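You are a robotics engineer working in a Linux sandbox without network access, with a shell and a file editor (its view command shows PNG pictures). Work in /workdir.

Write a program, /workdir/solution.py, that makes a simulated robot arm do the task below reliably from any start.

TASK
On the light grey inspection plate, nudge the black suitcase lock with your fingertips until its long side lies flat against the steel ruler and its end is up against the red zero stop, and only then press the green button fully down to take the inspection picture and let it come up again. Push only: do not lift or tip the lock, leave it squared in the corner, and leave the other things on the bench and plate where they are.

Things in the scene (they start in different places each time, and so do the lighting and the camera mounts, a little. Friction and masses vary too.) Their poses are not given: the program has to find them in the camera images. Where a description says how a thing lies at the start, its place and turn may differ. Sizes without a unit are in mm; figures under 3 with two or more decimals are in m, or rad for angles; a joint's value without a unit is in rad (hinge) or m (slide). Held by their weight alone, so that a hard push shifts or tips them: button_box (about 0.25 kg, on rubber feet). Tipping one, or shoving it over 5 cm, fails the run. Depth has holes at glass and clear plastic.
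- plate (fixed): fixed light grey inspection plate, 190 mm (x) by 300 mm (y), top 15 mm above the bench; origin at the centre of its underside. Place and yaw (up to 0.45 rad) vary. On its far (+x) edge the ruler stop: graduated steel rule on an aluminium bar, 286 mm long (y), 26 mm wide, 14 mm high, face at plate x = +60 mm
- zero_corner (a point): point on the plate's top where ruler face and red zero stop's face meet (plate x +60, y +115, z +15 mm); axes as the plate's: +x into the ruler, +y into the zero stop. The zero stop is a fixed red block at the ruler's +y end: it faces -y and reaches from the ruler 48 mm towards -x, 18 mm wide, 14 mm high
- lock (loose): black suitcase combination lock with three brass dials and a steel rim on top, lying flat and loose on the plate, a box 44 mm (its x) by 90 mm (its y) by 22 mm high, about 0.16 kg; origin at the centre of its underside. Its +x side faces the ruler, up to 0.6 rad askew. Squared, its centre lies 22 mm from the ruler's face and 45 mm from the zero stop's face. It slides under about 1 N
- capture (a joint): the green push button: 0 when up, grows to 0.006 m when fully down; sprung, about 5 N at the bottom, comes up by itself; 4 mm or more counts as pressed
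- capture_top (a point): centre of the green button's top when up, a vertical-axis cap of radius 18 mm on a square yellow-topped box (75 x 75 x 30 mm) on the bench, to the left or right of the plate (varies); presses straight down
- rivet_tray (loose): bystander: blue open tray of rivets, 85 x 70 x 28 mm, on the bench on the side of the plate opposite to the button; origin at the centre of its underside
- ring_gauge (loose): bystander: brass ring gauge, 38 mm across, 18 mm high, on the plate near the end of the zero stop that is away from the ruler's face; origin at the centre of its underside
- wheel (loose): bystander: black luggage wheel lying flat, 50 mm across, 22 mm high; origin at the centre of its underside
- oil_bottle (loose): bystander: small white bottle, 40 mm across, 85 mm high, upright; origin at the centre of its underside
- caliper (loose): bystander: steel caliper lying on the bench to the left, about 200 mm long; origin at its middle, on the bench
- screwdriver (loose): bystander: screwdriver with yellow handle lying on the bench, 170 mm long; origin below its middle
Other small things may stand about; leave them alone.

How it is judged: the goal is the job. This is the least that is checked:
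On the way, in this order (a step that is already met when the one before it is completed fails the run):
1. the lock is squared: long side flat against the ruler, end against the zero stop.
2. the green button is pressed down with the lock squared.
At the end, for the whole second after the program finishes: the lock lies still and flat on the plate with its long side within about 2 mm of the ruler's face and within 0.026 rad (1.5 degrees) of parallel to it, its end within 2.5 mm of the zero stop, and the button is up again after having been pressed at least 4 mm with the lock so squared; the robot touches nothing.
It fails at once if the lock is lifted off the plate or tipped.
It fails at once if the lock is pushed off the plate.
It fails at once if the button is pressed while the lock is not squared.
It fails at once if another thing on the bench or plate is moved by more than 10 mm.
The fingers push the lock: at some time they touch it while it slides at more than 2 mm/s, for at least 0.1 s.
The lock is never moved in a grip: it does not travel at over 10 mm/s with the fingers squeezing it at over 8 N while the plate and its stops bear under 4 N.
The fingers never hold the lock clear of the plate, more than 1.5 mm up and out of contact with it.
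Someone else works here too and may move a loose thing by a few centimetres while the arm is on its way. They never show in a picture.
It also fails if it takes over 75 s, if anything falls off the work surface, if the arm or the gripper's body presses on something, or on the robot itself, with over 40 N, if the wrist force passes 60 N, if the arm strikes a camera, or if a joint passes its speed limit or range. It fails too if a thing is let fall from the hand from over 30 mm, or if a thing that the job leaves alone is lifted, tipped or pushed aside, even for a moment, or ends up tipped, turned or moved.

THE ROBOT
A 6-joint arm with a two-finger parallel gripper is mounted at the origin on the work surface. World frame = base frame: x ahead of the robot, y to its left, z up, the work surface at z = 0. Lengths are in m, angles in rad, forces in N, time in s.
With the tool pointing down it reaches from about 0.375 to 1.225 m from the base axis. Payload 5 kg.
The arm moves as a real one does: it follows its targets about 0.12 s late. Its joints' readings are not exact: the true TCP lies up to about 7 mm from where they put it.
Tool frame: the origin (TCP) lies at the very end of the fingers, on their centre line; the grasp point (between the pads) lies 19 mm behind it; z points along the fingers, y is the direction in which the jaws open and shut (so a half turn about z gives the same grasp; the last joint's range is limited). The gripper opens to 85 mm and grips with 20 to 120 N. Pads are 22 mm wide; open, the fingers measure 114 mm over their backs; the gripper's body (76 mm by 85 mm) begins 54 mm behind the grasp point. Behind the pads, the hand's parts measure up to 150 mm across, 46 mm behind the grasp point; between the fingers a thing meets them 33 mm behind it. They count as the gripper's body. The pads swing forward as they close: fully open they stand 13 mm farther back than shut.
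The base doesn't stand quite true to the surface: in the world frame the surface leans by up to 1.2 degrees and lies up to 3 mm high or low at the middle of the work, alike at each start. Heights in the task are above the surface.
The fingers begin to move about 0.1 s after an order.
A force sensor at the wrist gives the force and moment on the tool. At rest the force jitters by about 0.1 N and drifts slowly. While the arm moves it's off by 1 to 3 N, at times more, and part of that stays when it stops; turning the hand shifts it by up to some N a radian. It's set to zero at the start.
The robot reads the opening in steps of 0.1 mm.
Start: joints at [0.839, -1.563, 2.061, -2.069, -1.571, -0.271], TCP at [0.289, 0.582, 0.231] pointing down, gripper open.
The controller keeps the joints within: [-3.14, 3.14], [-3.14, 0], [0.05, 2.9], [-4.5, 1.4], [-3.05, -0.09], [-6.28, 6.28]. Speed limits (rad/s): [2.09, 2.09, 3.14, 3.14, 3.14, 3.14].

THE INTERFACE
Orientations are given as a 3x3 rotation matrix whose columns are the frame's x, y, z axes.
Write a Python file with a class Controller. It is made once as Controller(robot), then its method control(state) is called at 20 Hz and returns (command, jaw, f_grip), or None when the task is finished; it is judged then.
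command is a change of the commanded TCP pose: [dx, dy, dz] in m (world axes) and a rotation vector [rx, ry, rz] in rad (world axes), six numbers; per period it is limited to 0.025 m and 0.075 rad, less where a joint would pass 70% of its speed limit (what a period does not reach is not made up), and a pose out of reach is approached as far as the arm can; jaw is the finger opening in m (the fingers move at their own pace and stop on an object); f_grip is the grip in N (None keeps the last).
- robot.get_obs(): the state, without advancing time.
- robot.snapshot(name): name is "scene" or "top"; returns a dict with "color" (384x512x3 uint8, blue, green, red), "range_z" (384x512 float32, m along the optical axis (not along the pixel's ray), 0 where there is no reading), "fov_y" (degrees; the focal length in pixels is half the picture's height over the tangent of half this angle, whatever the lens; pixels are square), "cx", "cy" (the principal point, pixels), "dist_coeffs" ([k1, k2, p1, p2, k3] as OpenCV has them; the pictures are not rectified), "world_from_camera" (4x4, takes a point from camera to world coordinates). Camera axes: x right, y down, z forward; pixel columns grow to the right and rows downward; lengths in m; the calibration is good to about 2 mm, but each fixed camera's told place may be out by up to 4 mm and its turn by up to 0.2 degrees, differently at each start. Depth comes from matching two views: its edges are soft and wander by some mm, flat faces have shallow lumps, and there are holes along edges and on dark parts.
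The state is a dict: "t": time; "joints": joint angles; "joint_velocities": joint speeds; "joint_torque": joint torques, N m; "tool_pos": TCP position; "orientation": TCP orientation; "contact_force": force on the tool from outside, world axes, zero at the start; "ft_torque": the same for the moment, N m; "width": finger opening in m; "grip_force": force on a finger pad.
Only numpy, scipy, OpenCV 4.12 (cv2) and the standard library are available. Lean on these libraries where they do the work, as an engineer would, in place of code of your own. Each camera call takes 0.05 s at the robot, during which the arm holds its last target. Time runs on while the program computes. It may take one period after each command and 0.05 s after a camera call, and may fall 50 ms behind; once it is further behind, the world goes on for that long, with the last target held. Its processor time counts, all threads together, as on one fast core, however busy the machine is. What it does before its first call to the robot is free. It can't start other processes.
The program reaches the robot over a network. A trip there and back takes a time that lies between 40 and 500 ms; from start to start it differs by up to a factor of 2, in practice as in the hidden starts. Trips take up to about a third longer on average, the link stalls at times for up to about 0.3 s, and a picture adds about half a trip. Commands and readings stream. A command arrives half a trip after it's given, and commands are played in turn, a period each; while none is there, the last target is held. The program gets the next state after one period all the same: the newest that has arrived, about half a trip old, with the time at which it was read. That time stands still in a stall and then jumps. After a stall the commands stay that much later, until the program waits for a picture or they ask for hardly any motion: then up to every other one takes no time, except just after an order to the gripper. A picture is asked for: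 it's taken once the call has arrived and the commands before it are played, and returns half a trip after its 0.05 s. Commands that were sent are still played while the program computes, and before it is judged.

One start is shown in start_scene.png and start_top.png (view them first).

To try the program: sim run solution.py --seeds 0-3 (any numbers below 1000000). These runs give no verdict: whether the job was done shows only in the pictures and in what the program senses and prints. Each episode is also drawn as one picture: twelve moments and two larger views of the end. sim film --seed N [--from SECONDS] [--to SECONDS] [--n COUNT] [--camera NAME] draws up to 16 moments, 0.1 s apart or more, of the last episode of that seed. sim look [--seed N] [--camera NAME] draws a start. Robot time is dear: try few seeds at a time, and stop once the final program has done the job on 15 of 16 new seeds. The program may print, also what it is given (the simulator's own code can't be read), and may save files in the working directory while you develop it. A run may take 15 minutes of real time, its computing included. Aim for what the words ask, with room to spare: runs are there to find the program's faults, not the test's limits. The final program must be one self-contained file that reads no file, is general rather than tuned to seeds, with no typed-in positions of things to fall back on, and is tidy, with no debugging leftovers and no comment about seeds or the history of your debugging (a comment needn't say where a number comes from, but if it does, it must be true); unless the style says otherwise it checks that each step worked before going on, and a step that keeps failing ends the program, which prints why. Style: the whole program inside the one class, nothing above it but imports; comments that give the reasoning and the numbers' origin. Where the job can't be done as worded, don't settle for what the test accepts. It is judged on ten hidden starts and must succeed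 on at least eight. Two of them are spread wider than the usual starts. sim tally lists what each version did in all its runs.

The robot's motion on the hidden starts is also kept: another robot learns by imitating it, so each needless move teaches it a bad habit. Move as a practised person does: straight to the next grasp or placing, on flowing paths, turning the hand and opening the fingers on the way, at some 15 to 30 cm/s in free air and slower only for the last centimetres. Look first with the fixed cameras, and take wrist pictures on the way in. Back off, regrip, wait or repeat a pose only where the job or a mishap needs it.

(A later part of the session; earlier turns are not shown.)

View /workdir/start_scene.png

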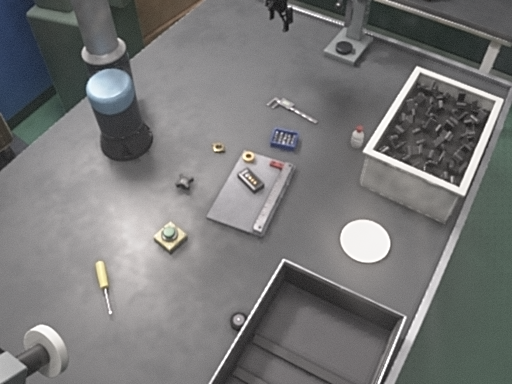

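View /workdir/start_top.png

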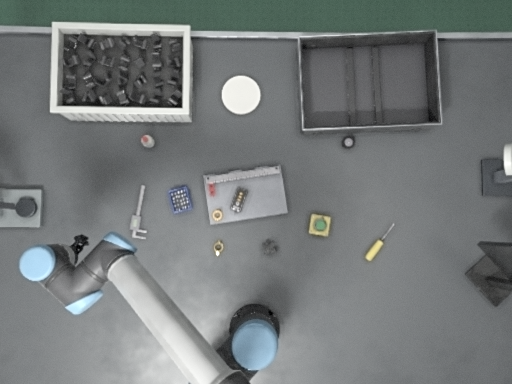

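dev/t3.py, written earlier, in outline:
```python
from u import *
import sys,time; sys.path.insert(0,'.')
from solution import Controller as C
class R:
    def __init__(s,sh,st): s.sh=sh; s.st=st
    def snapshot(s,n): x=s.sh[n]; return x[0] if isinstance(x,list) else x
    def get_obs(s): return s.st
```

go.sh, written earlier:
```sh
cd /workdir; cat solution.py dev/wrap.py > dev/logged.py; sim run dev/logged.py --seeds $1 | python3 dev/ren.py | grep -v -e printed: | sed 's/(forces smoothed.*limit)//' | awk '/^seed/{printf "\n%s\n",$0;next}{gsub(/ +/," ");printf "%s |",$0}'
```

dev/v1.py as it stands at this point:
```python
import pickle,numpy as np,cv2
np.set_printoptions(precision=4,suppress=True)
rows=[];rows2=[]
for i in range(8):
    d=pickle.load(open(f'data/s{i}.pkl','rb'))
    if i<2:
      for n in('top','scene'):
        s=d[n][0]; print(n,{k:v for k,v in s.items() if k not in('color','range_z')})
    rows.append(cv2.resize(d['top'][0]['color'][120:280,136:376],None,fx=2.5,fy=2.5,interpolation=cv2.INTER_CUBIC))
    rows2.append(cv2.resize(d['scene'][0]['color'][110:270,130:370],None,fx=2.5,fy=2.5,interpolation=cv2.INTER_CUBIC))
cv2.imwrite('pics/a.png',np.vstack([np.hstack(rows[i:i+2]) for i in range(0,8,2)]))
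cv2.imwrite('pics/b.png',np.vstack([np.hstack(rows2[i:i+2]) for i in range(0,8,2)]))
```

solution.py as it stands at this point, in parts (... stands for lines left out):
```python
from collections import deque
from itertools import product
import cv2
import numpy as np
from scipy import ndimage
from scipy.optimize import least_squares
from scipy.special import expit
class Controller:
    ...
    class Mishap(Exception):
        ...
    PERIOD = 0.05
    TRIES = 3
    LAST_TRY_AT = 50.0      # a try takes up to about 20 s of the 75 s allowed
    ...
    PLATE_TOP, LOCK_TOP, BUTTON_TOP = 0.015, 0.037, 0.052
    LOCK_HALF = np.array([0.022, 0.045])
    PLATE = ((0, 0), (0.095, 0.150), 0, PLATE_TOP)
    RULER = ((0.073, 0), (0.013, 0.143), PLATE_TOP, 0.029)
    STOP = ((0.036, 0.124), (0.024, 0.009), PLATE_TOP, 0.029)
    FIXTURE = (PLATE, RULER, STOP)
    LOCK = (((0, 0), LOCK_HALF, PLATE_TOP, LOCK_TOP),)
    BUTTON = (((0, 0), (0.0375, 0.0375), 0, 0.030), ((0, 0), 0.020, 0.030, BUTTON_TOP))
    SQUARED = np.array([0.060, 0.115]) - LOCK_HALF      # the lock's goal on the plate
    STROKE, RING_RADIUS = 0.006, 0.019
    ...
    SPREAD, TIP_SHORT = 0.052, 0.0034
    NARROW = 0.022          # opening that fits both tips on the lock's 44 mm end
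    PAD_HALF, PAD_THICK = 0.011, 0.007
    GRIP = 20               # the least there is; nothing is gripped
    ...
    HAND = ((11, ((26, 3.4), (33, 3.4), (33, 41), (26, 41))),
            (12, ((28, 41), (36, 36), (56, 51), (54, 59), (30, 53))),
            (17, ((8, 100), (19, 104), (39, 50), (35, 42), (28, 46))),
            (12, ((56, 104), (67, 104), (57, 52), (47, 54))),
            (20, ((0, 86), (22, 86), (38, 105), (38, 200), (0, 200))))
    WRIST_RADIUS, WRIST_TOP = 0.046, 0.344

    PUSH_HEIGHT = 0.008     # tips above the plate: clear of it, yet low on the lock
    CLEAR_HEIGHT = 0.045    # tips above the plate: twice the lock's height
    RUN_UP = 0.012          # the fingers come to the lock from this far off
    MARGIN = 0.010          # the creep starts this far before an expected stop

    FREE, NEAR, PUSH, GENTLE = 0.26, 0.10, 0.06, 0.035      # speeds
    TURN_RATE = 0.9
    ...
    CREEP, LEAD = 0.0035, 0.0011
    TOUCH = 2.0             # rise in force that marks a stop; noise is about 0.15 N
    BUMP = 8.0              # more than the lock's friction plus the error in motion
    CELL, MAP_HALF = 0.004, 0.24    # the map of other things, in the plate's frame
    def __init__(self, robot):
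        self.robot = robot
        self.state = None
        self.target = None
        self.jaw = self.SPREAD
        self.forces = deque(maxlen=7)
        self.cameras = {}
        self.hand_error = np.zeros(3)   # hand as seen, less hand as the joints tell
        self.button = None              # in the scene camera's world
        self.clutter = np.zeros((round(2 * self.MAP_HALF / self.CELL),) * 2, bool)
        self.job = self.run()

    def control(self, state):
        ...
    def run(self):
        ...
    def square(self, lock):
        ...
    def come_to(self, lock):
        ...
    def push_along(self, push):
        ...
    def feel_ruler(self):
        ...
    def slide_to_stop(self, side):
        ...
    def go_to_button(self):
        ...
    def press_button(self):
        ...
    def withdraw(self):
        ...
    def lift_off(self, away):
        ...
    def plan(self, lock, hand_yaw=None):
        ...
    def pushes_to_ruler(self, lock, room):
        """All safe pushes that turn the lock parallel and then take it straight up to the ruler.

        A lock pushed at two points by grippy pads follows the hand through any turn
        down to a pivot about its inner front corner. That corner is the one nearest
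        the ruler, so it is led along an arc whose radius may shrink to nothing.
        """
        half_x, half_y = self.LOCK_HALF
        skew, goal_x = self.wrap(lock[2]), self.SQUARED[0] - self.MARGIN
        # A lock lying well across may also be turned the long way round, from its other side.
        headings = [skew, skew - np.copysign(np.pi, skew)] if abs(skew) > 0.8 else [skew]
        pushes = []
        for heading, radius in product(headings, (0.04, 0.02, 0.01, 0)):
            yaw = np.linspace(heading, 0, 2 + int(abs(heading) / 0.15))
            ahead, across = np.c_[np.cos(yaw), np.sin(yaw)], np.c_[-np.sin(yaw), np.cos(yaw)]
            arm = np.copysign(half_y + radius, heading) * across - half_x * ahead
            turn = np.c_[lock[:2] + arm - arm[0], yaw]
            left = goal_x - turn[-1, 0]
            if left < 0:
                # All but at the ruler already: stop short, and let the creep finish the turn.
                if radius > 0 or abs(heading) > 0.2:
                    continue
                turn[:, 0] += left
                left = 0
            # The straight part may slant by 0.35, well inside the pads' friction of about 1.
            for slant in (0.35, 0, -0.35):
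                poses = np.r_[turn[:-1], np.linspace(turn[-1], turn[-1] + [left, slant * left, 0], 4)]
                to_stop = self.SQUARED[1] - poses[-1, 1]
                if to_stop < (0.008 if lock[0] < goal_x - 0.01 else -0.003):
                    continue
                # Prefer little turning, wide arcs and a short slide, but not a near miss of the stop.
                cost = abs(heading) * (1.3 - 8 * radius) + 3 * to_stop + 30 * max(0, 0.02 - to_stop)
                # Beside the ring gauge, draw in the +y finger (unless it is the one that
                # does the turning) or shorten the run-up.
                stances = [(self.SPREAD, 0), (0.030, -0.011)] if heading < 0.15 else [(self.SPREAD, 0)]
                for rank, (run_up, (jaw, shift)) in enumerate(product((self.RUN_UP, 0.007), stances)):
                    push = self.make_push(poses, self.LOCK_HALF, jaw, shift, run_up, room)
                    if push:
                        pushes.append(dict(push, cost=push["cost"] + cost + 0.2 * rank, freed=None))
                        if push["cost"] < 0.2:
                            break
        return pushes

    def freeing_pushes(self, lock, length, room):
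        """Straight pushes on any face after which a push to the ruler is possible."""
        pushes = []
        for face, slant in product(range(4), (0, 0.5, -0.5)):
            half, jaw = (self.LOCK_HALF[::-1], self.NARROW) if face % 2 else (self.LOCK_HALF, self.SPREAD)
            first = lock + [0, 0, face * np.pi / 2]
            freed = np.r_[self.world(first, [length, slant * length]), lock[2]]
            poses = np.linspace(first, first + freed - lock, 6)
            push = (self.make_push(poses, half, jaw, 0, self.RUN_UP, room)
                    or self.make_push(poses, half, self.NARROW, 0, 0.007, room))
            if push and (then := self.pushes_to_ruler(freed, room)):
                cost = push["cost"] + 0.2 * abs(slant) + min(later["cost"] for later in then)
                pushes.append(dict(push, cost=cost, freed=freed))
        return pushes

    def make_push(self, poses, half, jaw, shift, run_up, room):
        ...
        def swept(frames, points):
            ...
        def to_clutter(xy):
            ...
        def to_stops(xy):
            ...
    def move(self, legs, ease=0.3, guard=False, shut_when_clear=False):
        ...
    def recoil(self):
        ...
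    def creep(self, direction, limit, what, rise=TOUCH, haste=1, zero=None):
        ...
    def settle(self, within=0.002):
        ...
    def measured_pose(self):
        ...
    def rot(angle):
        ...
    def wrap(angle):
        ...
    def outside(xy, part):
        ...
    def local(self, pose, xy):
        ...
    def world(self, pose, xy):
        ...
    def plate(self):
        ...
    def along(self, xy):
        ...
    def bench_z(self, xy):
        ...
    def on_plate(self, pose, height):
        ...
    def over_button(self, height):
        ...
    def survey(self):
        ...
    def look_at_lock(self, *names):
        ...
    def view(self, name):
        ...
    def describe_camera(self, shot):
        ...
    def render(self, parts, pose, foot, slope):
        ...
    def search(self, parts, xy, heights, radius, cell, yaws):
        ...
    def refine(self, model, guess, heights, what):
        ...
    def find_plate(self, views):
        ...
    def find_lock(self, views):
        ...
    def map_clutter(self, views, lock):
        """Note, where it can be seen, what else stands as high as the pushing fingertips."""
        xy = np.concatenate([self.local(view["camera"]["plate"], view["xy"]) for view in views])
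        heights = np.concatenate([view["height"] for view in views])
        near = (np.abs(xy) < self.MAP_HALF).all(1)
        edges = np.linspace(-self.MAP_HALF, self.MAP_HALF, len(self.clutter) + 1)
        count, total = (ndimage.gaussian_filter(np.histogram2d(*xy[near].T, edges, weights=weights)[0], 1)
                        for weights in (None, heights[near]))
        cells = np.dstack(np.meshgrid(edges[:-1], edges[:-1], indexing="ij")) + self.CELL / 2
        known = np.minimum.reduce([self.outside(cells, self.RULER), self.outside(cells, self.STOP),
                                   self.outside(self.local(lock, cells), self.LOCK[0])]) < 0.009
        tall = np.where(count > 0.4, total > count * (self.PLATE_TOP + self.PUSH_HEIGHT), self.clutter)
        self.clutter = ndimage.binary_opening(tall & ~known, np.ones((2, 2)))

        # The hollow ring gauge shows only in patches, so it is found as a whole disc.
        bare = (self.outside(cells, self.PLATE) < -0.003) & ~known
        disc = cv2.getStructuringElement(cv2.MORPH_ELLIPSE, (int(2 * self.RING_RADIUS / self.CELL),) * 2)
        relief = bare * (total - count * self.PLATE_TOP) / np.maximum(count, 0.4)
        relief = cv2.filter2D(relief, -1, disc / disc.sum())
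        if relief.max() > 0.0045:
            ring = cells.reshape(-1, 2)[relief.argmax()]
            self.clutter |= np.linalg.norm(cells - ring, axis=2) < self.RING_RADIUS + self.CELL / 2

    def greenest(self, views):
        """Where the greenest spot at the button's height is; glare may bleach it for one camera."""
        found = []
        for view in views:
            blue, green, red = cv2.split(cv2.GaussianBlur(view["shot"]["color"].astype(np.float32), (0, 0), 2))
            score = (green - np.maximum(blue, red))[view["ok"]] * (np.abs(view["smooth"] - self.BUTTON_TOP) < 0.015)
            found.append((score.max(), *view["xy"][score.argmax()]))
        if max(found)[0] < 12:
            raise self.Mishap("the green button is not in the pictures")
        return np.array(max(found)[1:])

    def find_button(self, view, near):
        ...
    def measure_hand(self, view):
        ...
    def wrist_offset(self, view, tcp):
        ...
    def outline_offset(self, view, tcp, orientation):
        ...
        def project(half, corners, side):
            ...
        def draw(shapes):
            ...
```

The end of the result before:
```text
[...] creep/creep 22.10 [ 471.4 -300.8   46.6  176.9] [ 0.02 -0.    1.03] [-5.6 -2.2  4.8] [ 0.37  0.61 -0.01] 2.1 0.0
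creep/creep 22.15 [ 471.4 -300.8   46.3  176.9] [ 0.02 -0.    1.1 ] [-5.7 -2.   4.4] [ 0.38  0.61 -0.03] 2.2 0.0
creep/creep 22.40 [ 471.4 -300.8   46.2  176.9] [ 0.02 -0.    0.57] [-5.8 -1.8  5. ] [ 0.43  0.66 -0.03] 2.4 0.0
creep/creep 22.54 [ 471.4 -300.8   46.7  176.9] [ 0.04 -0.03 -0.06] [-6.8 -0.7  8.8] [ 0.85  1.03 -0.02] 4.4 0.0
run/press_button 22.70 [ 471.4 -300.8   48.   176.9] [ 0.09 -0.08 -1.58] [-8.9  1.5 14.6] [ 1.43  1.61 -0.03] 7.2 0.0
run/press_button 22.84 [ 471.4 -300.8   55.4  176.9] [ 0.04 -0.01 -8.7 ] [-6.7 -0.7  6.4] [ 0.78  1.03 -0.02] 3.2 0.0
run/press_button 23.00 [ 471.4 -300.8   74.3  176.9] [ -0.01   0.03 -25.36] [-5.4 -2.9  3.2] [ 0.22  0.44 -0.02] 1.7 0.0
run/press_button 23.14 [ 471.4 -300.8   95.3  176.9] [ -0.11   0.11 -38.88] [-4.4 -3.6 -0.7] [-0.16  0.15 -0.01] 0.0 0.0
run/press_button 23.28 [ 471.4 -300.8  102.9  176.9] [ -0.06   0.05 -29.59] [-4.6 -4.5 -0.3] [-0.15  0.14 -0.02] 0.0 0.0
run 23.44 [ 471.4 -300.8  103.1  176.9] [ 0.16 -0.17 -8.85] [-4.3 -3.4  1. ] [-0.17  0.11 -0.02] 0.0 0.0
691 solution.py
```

```bash
cd /workdir; bash dev/go.sh 7,12,18,26
```

```text

seed 7: ran (28.3 s, 0.5 s of it while the program computed)
 peaks : {'wrist_N': 20.08, 'joint_speed': 0.29} | 0.0 lock [-16.3 24.5 86.3] | hand [-6.4 5.9 -6.8] | 3.5 lock [-17.2 22.8 85.7] | 10.1 the ruler after 8.8 | 10.2 lock [ 40.9 -78.5 2. ] | 18.9 the zero stop after 14.6 | 20.5 the ruler after 2.9 | 22.7 lock [40. 69.1 -2.2] | button moved [-0.5 -0. ] | 25.1 the button after 9.6 | 26.0 the button's end stop after 1.2 | Done: the lock is squared and the button was pressed and let go. |
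seed 12: ran (32.02 s, 0.57 s of it while the program computed)
 peaks : {'wrist_N': 22.28, 'joint_speed': 0.37} | 0.0 lock [-13.1 42.8 -31.2] | hand [-1.6 0.3 -9.8] | 3.5 lock [-12.9 45.4 -31.3] | hand [-0.3 -1.5 -9.4] | 10.0 lock [ 1.9 59. -28.7] | 15.6 the ruler after 9.9 | 15.8 lock [38.4 45. 3.4] | 21.7 the zero stop after 12.2 | 23.2 the ruler after 2.5 | 26.0 lock [38.1 67.6 1.1] | button moved [0. 0.8] | 28.7 the button after 10.9 | 29.7 the button's end stop after 1.3 | Done: the lock is squared and the button was pressed and let go. |
seed 18: ran (28.43 s, 0.5 s of it while the program computed)
 peaks : {'wrist_N': 23.56, 'joint_speed': 0.28} | 0.0 lock [-31.2 12.4 -73.8] | hand [-0.8 8.8 -6.6] | 4.0 lock [-31.5 13.4 -78.4] | 10.9 the ruler after 9.7 | 11.0 lock [ 38.7 -59.2 -0.3] | 19.2 the zero stop after 13.6 | 20.6 the ruler after 2.0 | 22.9 lock [37.8 70.1 -0.5] | button moved [2.2 0.1] | 25.0 the button after 5.5 | 26.1 the button's end stop after 1.7 | Done: the lock is squared and the button was pressed and let go. |
seed 26: ran (26.7 s, 0.51 s of it while the program computed)
 peaks : {'wrist_N': 21.42, 'joint_speed': 0.33} | 0.0 lock [-34.6 -73.4 -87.4] | hand [-2.9 5.7 -2.6] | 4.5 lock [-35.2 -73. -87.4] | 11.9 the ruler after 9.6 | 12.1 lock [39.4 34.5 -4.2] | 17.6 the zero stop after 11.2 | 19.1 the ruler after 3.1 | 21.4 lock [38.5 68. 0.9] | button moved [ 2.4 -0.8] | 23.5 the button after 8.4 | 24.5 the button's end stop after 1.4 | Done: the lock is squared and the button was pressed and let go. |
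seed 7 drawn, picture: /workdir/pics/film_50_7.png

seed 12 drawn, picture: /workdir/pics/film_50_12.png

seed 18 drawn, picture: /workdir/pics/film_50_18.png

seed 26 drawn, picture: /workdir/pics/film_50_26.png
4 run |
```

```bash
cd /workdir; cat > dev/t5.py <<'E'
from t3 import *
def replay(fn):
    S=load(fn)[1]; c=C(R({**S[0][0],**S[1][0]},S[0][1])); c.state=S[0][1]; l0=c.survey()
    c.robot=R(*S[2]); c.state=S[2][1]; v=c.view('scene'); c.measure_hand(v); l=c.find_lock([v]); c.map_clutter([v],l); return c,l,S
if __name__=='__main__':
  c,l,S=replay('data/r12.pkl'); ims=[draw(c,l,c.plan(l))]
  rng=np.random.default_rng(0); e=np.arange(120)*.004-.238; cells=np.dstack(np.meshgrid(e,e,indexing='ij'))
  g=np.mgrid[-1:1:9j,-1:1:15j].reshape(2,-1).T*c.LOCK_HALF; bad=[];fr=[]
  for mv in(0,1):
    n=[0,0,0]; tm=0
    while sum(n)<400:
        ring=np.array([-.063,.118])+rng.uniform(-.007,.007,2); l=np.r_[rng.uniform(-.055,.005),rng.uniform(-.08,.045),rng.uniform(-.6,.6) if rng.random()<.5 else rng.uniform(-1.57,1.57)]
        def ok(l,m):
            p=c.world(l,g); return min(c.outside(p,c.RULER).min(),c.outside(p,c.STOP).min(),np.linalg.norm(p-ring,axis=1).min()-.019)>m and c.outside(p,c.PLATE).max()<0
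        if not ok(l,.02): continue
        if mv:
            a=rng.uniform(0,6.3); l+=np.r_[rng.uniform(.02,.045)*np.array([np.cos(a),np.sin(a)]),rng.uniform(-.3,.3)]
            if not ok(l,.002): continue
        c.clutter=np.linalg.norm(cells-ring,axis=2)<.021; t=time.process_time()
        try:
            r=c.plan(l); k=int(r['freed'] is not None)
            if k: fr.append(draw(c,l,r))
        except c.Mishap: k=2; bad.append(draw(c,l,None))
        n[k]+=1; tm=max(tm,time.process_time()-t)
    print(n,tm)
  ims=(ims+bad[:9]+fr[:3]+fr[::-1]+ims*20)[:20]
  cv2.imwrite('pics/a.png',np.vstack([np.hstack(ims[i:i+4]) for i in range(0,20,4)]))
E
OMP_NUM_THREADS=1 python3 dev/t5.py
```

View /workdir/pics/a.png

```text
[397, 3, 0] 0.09693973099999997
[364, 19, 17] 0.08405316699999998
```

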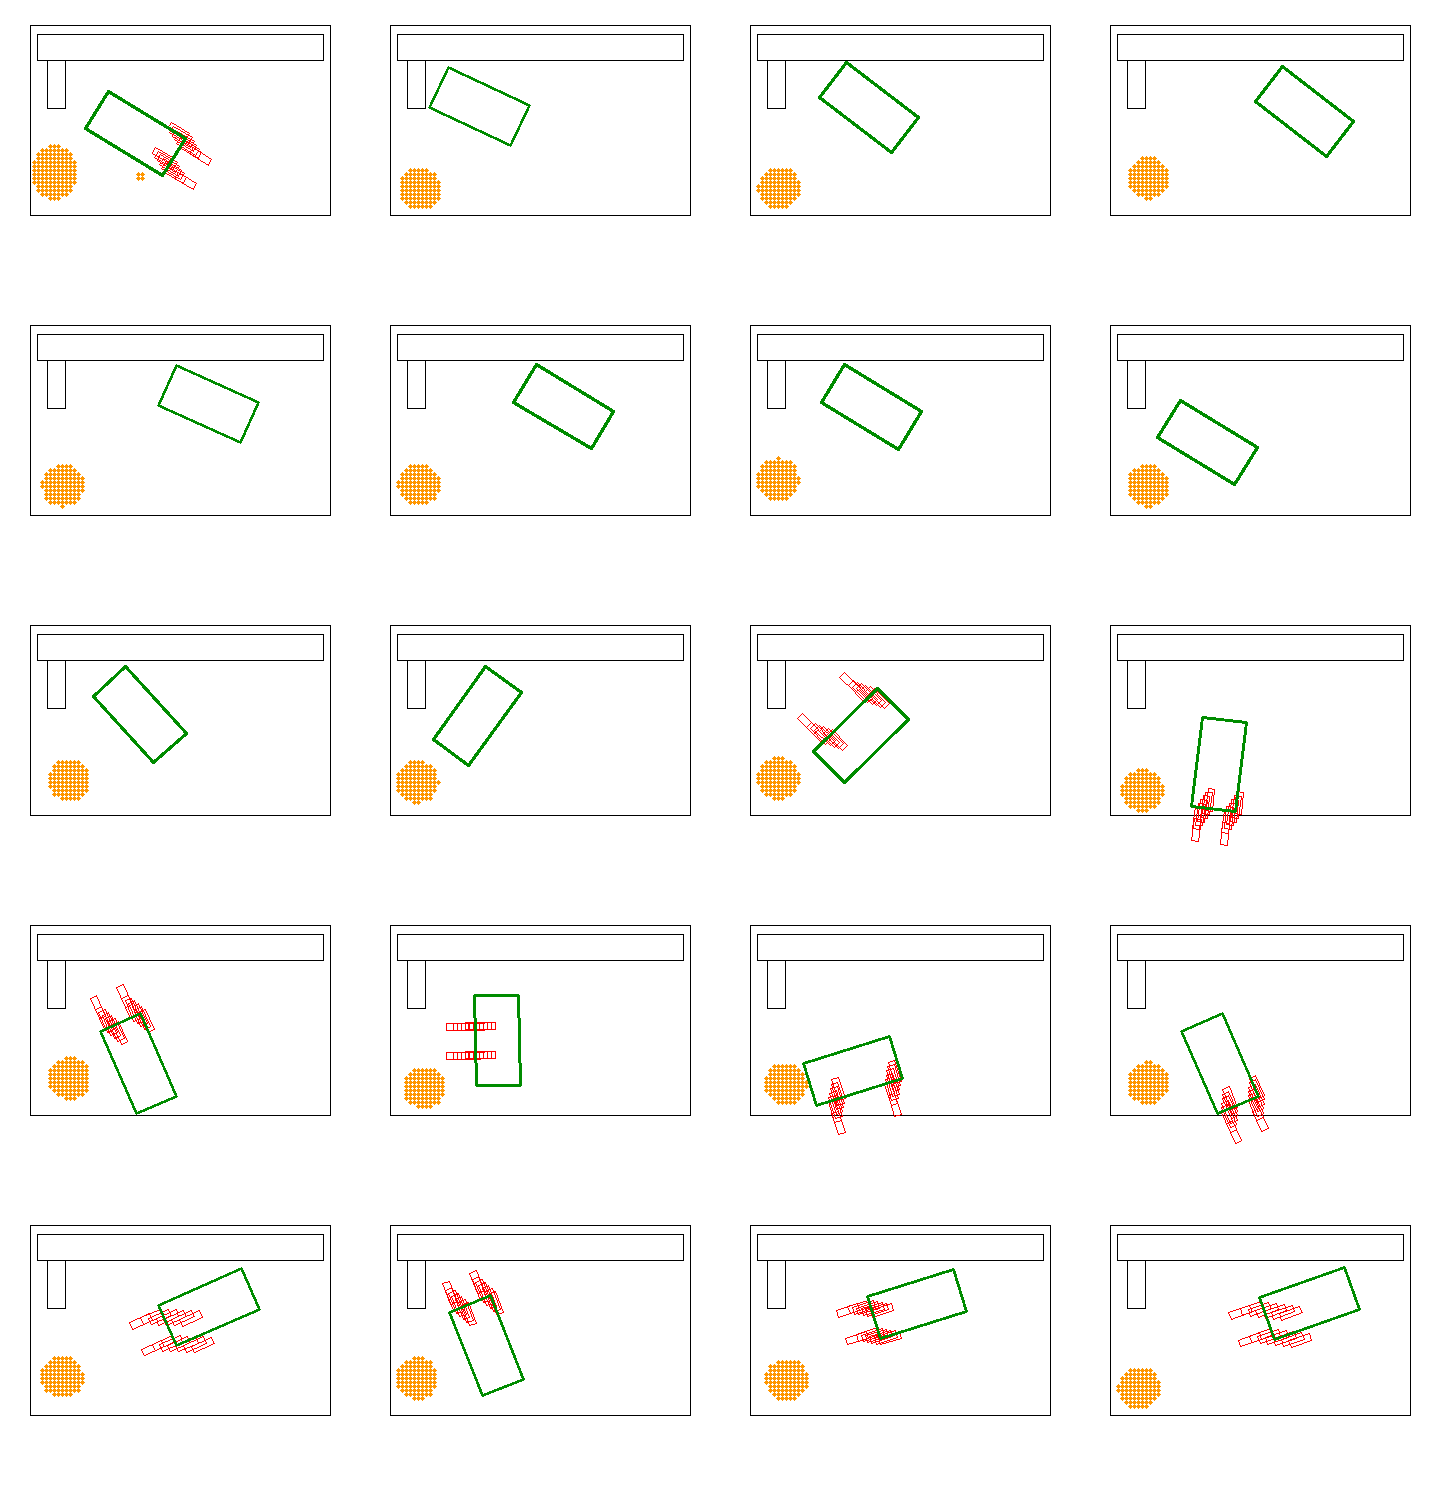

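```bash
cd /workdir; python3 - <<'E'
s=open('solution.py').read()
def rep(a,b):
    global s
    assert s.count(a)==1,a; s=s.replace(a,b)
rep('''                if radius > 0 or abs(heading) > 0.2:
                    continue
                turn[:, 0] += left
''','''                if radius > 0:
                    continue
                turn[:, 0] += left * np.maximum(np.cos(yaw), 0)
''')
rep("if to_stop < (0.008 if lock[0] < goal_x - 0.01 else -0.003):","if to_stop < (-0.003 if past_stop else 0.008):")
rep('''        pushes = []
        for heading, radius''','''        # The lock must clear the tip of the zero stop, unless it lies alongside it already.
        past_stop = lock[0] > self.SQUARED[0] - 0.025
        pushes = []
        for heading, radius''')
rep("stances = [(self.SPREAD, 0), (0.030, -0.011)] if heading < 0.15 else [(self.SPREAD, 0)]",
    "stances = [(self.SPREAD, 0)] + ([(0.030, -0.011), (0.020, -0.013)] if heading < 0.15 else [])")
a=s.index("        tall = np.where(count"); b=s.index("    def greenest")
s=s[:a]+'''        # Depth is smeared around what the arm hides, so the rim of that region is left as it was.
        seen = ndimage.binary_erosion(count > 0.4, iterations=2)
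        tall = np.where(seen, total > count * (self.PLATE_TOP + 0.008), self.clutter)
        self.clutter = ndimage.binary_opening(tall & ~known, np.ones((3, 3)))

        # The hollow ring gauge shows only in patches, so it is found as a whole disc.
        # Over its disc it averages 6 to 11 mm; lumps in the plate's depth stay below 4 mm.
        bare = seen & ~known & (self.outside(cells, self.PLATE) < -0.003)
        disc = cv2.getStructuringElement(cv2.MORPH_ELLIPSE, (int(2 * self.RING_RADIUS / self.CELL),) * 2)
        relief = cv2.filter2D(bare * (total / np.maximum(count, 0.4) - self.PLATE_TOP), -1, disc / disc.sum())
        ring = np.linalg.norm(cells - cells.reshape(-1, 2)[relief.argmax()], axis=2) < self.RING_RADIUS + self.CELL / 2
        partly_hidden_in_place = (ring & self.ring).sum() > 0.4 * ring.sum() and not seen[self.ring].all()
        if relief.max() > 0.0045 and not partly_hidden_in_place:
            self.ring = ring
        self.clutter |= self.ring

'''+s[b:]
rep("        self.job = self.run()","        self.ring = self.clutter.copy()\n        self.job = self.run()")
rep("PUSH_HEIGHT = 0.008 ","PUSH_HEIGHT = 0.010 ")
open('solution.py','w').write(s)
E
OMP_NUM_THREADS=1 python3 dev/t5.py; bash dev/go.sh 1-6,11,35
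```

View /workdir/pics/a.png

```text
[397, 3, 0] 0.13318578400000014
[389, 9, 2] 0.10879204600000048

seed 1: ran (27.04 s, 0.48 s of it while the program computed)
 peaks : {'wrist_N': 19.41, 'joint_speed': 0.31} | 0.0 lock [-30.9 -40.5 -62.7] | hand [-2.3 4.3 -6.4] | 3.9 lock [-32.6 -41.1 -66.2] | 11.0 the ruler after 12.4 | 11.1 lock [ 39.8 -96.7 1.2] | 18.5 the zero stop after 9.6 | 19.6 the ruler after 1.5 | 21.7 lock [36.9 71.6 2.4] | button moved [-0.8 1.5] | 23.7 the button after 6.0 | 24.8 the button's end stop after 1.5 | Done: the lock is squared and the button was pressed and let go. |
seed 2: ran (25.97 s, 0.51 s of it while the program computed)
 peaks : {'wrist_N': 21.78, 'joint_speed': 0.34} | 0.0 lock [-36. 3.1 -24.4] | hand [-9.8 4.6 -2. ] | 3.6 lock [-33.9 2.3 -23.7] | 9.0 the ruler after 8.7 | 9.2 lock [40.7 -5.5 -2.5] | 16.1 the zero stop after 13.1 | 17.8 the ruler after 2.8 | 20.4 lock [39.1 70.5 -1.9] | button moved [ 0.9 -2.4] | 22.7 the button after 8.3 | 23.6 the button's end stop after 1.2 | Done: the lock is squared and the button was pressed and let go. |
seed 3: ran (26.32 s, 0.47 s of it while the program computed)
 peaks : {'wrist_N': 21.49, 'joint_speed': 0.28} | 0.0 lock [-15.4 -5.1 41.4] | hand [-5. 1.7 -3.7] | 4.0 lock [-15.2 -6.5 41.6] | 10.0 the ruler after 10.0 | 10.1 lock [39.9 26.8 -3.2] | 16.7 the zero stop after 13.0 | 18.4 the ruler after 2.9 | 20.7 lock [37.5 69.8 3.5] | button moved [-1.4 1.5] | 22.9 the button after 6.7 | 24.0 the button's end stop after 1.6 | Done: the lock is squared and the button was pressed and let go. |
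seed 4: ran (26.06 s, 0.49 s of it while the program computed)
 peaks : {'wrist_N': 23.26, 'joint_speed': 0.29} | 0.0 lock [-45.6 -62.9 14.9] | hand [-10.3 2.5 -0.3] | 4.2 lock [-46.3 -64.1 15.8] | 9.6 the ruler after 8.2 | 9.7 lock [ 40. -35.3 -0.2] | 16.5 the zero stop after 11.0 | 18.4 the ruler after 4.3 | 20.8 lock [41.6 68.7 -1.1] | button moved [ 1.3 -0.1] | 22.8 the button after 6.6 | 23.8 the button's end stop after 1.3 | Done: the lock is squared and the button was pressed and let go. |
seed 5: ran (27.27 s, 0.49 s of it while the program computed)
 peaks : {'wrist_N': 22.55, 'joint_speed': 0.3} | 0.0 lock [-43.2 -44.1 5.8] | hand [-8.7 1.4 -4.5] | 4.4 lock [-43.3 -47. 0.7] | 9.5 the ruler after 6.5 | 9.7 lock [ 38.2 -23. 0.3] | 16.4 the zero stop after 10.3 | 18.6 the ruler after 4.3 | 21.4 lock [43.1 68.5 -1.7] | button moved [-1.9 -0.5] | 23.9 the button after 8.1 | 24.9 the button's end stop after 1.3 | Done: the lock is squared and the button was pressed and let go. |
seed 6: ran (26.4 s, 0.4 s of it while the program computed)
 peaks : {'wrist_N': 22.63, 'joint_speed': 0.33} | 0.0 lock [-13.1 -42.3 19.6] | hand [-6.3 -0. 0.2] | 4.5 lock [-12.2 -45.5 19.3] | 9.0 the ruler after 7.0 | 9.2 lock [ 37.1 -27.5 1. ] | 16.2 the zero stop after 10.6 | 17.9 the ruler after 2.7 | 20.6 lock [38.1 71. 0.2] | button moved [-1.6 -1.8] | 23.1 the button after 9.8 | 24.1 the button's end stop after 1.4 | Done: the lock is squared and the button was pressed and let go. |
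seed 11: ran (25.83 s, 0.45 s of it while the program computed)
 peaks : {'wrist_N': 22.03, 'joint_speed': 0.31} | 0.0 lock [-34.5 -54.3 57.4] | hand [-10.3 -0.4 -4.6] | 4.0 lock [-37.4 -51.4 55.2] | 9.5 the ruler after 6.9 | 9.6 lock [36.3 2.4 -1.3] | 16.6 the zero stop after 13.7 | 18.1 the ruler after 2.7 | 20.4 lock [39.3 70.6 -1.7] | button moved [-2.6 0.3] | 22.6 the button after 7.2 | 23.5 the button's end stop after 1.2 | Done: the lock is squared and the button was pressed and let go. |
seed 35: ran (24.38 s, 0.41 s of it while the program computed)
 peaks : {'wrist_N': 18.41, 'joint_speed': 0.27} | 0.0 lock [ -6.4 37.1 -21.2] | hand [-5.1 -1.2 -7.8] | 3.6 lock [ -5.9 35.9 -21.6] | 8.4 the ruler after 8.0 | 8.6 lock [40. 24.2 -0.3] | 14.4 the zero stop after 10.4 | 16.2 the ruler after 2.9 | 18.5 lock [39. 68.9 1. ] | button moved [-1.8 -2.4] | 20.9 the button after 8.4 | 22.0 the button's end stop after 1.5 | Done: the lock is squared and the button was pressed and let go. |
seed 1 drawn, picture: /workdir/pics/film_58_1.png

seed 2 drawn, picture: /workdir/pics/film_58_2.png

seed 3 drawn, picture: /workdir/pics/film_58_3.png

seed 4 drawn, picture: /workdir/pics/film_58_4.png

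seed 5 drawn, picture: /workdir/pics/film_58_5.png

seed 6 drawn, picture: /workdir/pics/film_58_6.png

seed 11 drawn, picture: /workdir/pics/film_58_11.png

seed 35 drawn, picture: /workdir/pics/film_58_35.png
8 run |
```

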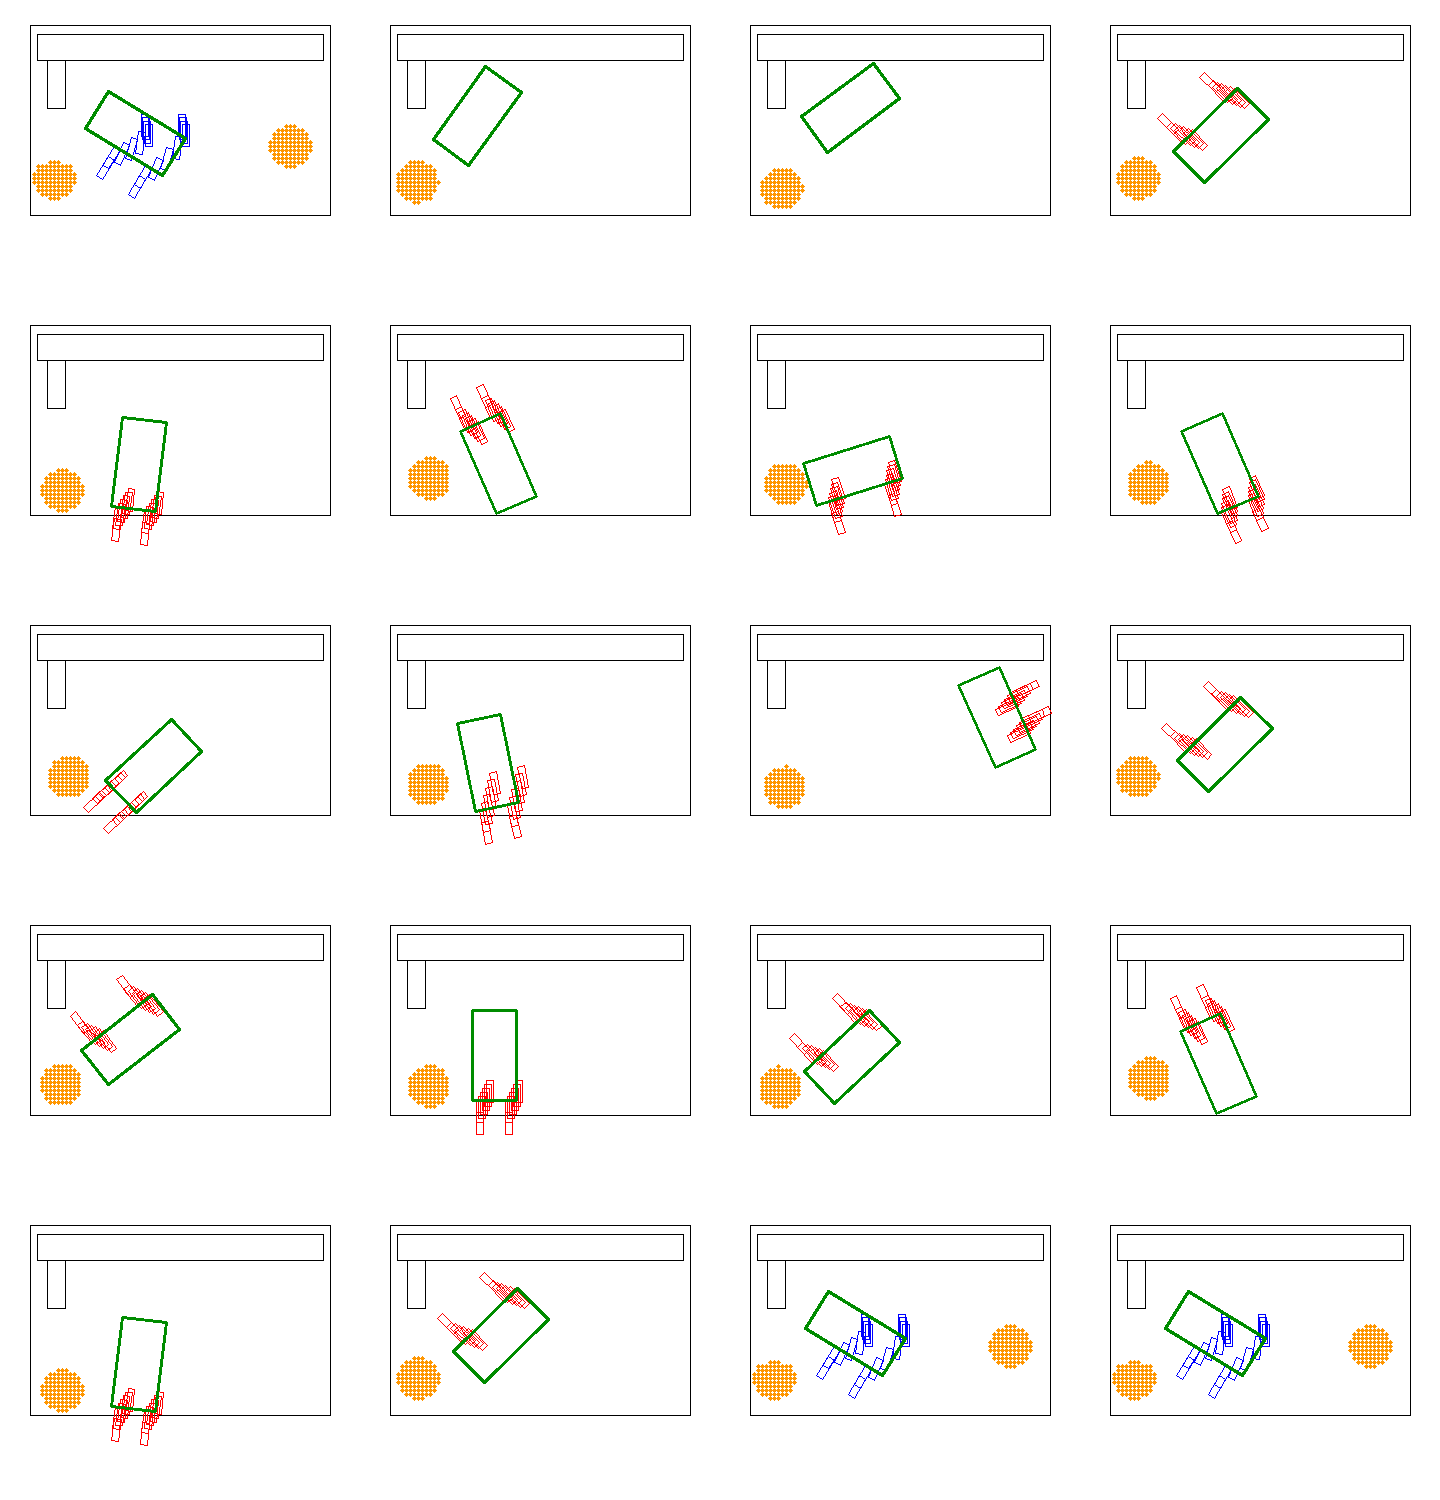

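```bash
cd /workdir; cat > dev/t6.py <<'E'
from t3 import *
import itertools
ims=[]
for i in map(int,sys.argv[1:]):
    log,S=load(f'data/r{i}.pkl'); c=C(R({**S[0][0],**S[1][0]},S[0][1])); c.state=S[0][1]; c.survey()
    top=[s[0]['top'] for s in S if 'top' in s[0]]; cam=c.cameras['top']
    g=np.dstack(np.meshgrid(np.linspace(.09,-.01,200),np.linspace(.145,.005,280),indexing='ij')); w=c.world(cam['plate'],g); z=w@cam['bench'][:2]+cam['bench'][2]+.03
    im=cv2.remap(top[-1]['color'],proj(top[0],np.dstack([w,z])).astype(np.float32),None,cv2.INTER_CUBIC); cv2.putText(im,str(i),(5,195),0,.6,(0,0,0))
    d=np.clip(128+1.5*(top[-1]['color'].astype(int)-top[0]['color']),0,255).astype(np.uint8)[90:290,50:470]
    ims.append(np.hstack([im,d])); o=[]
    for tag,gr in itertools.groupby(log,lambda r:r[0]):
        F=np.array([r[2]['contact_force'] for r in gr])
        if tag in('push_along/move','slide_to_stop/move') and len(F)>10: o.append('%s %.1f'%(tag[:5],np.linalg.norm(F[4:]-np.median(F[2:7],0),axis=1).max()))
    G=np.array([r[2]['grip_force'] for r in log]); from scipy.signal import find_peaks
    F=np.array([r[2]['contact_force'] for r in log])
    print(i,o,[round(float(np.linalg.norm(F[k]-F[k-12])),1) for k in find_peaks(G,1.2,distance=12,prominence=1)[0]])
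if len(ims)%2: ims.append(ims[0]*0)
cv2.imwrite('pics/a.png',np.vstack([np.hstack(ims[i:i+2]) for i in range(0,len(ims),2)]))
E
python3 dev/t6.py 0 1 2 3 4 5 6 7 11 12 18 26 35
```

View /workdir/pics/a.png

```text
0 ['push_ 2.0', 'slide 2.6'] [14.8, 7.7, 9.0, 14.5]
1 ['push_ 3.3', 'slide 2.1'] [9.2, 6.3, 8.8, 15.1]
2 ['push_ 1.9', 'slide 1.4'] [11.0, 7.0, 8.4, 18.1]
3 ['push_ 2.1', 'slide 2.6'] [13.3, 6.7, 9.3, 16.7]
4 ['push_ 1.7', 'slide 2.2'] [11.7, 7.0, 8.7, 19.5]
5 ['push_ 1.6', 'slide 1.5'] [15.3, 7.5, 9.1, 17.9]
6 ['push_ 1.3', 'slide 1.6'] [12.3, 7.8, 9.0, 19.0]
7 ['push_ 3.0', 'slide 2.0'] [13.3, 7.0, 8.2, 15.5]
11 ['push_ 2.3', 'slide 1.6'] [14.4, 8.2, 8.0, 18.0]
12 ['push_ 2.1', 'push_ 1.7', 'slide 1.3'] [17.9, 7.5, 8.7, 18.7]
18 ['push_ 2.3', 'slide 1.8'] [19.1, 8.7, 9.8, 20.0]
26 ['push_ 2.8', 'slide 2.6'] [7.8, 5.9, 7.8, 18.5]
35 ['push_ 1.3', 'slide 2.3'] [10.9, 4.9, 8.4, 14.2]
```

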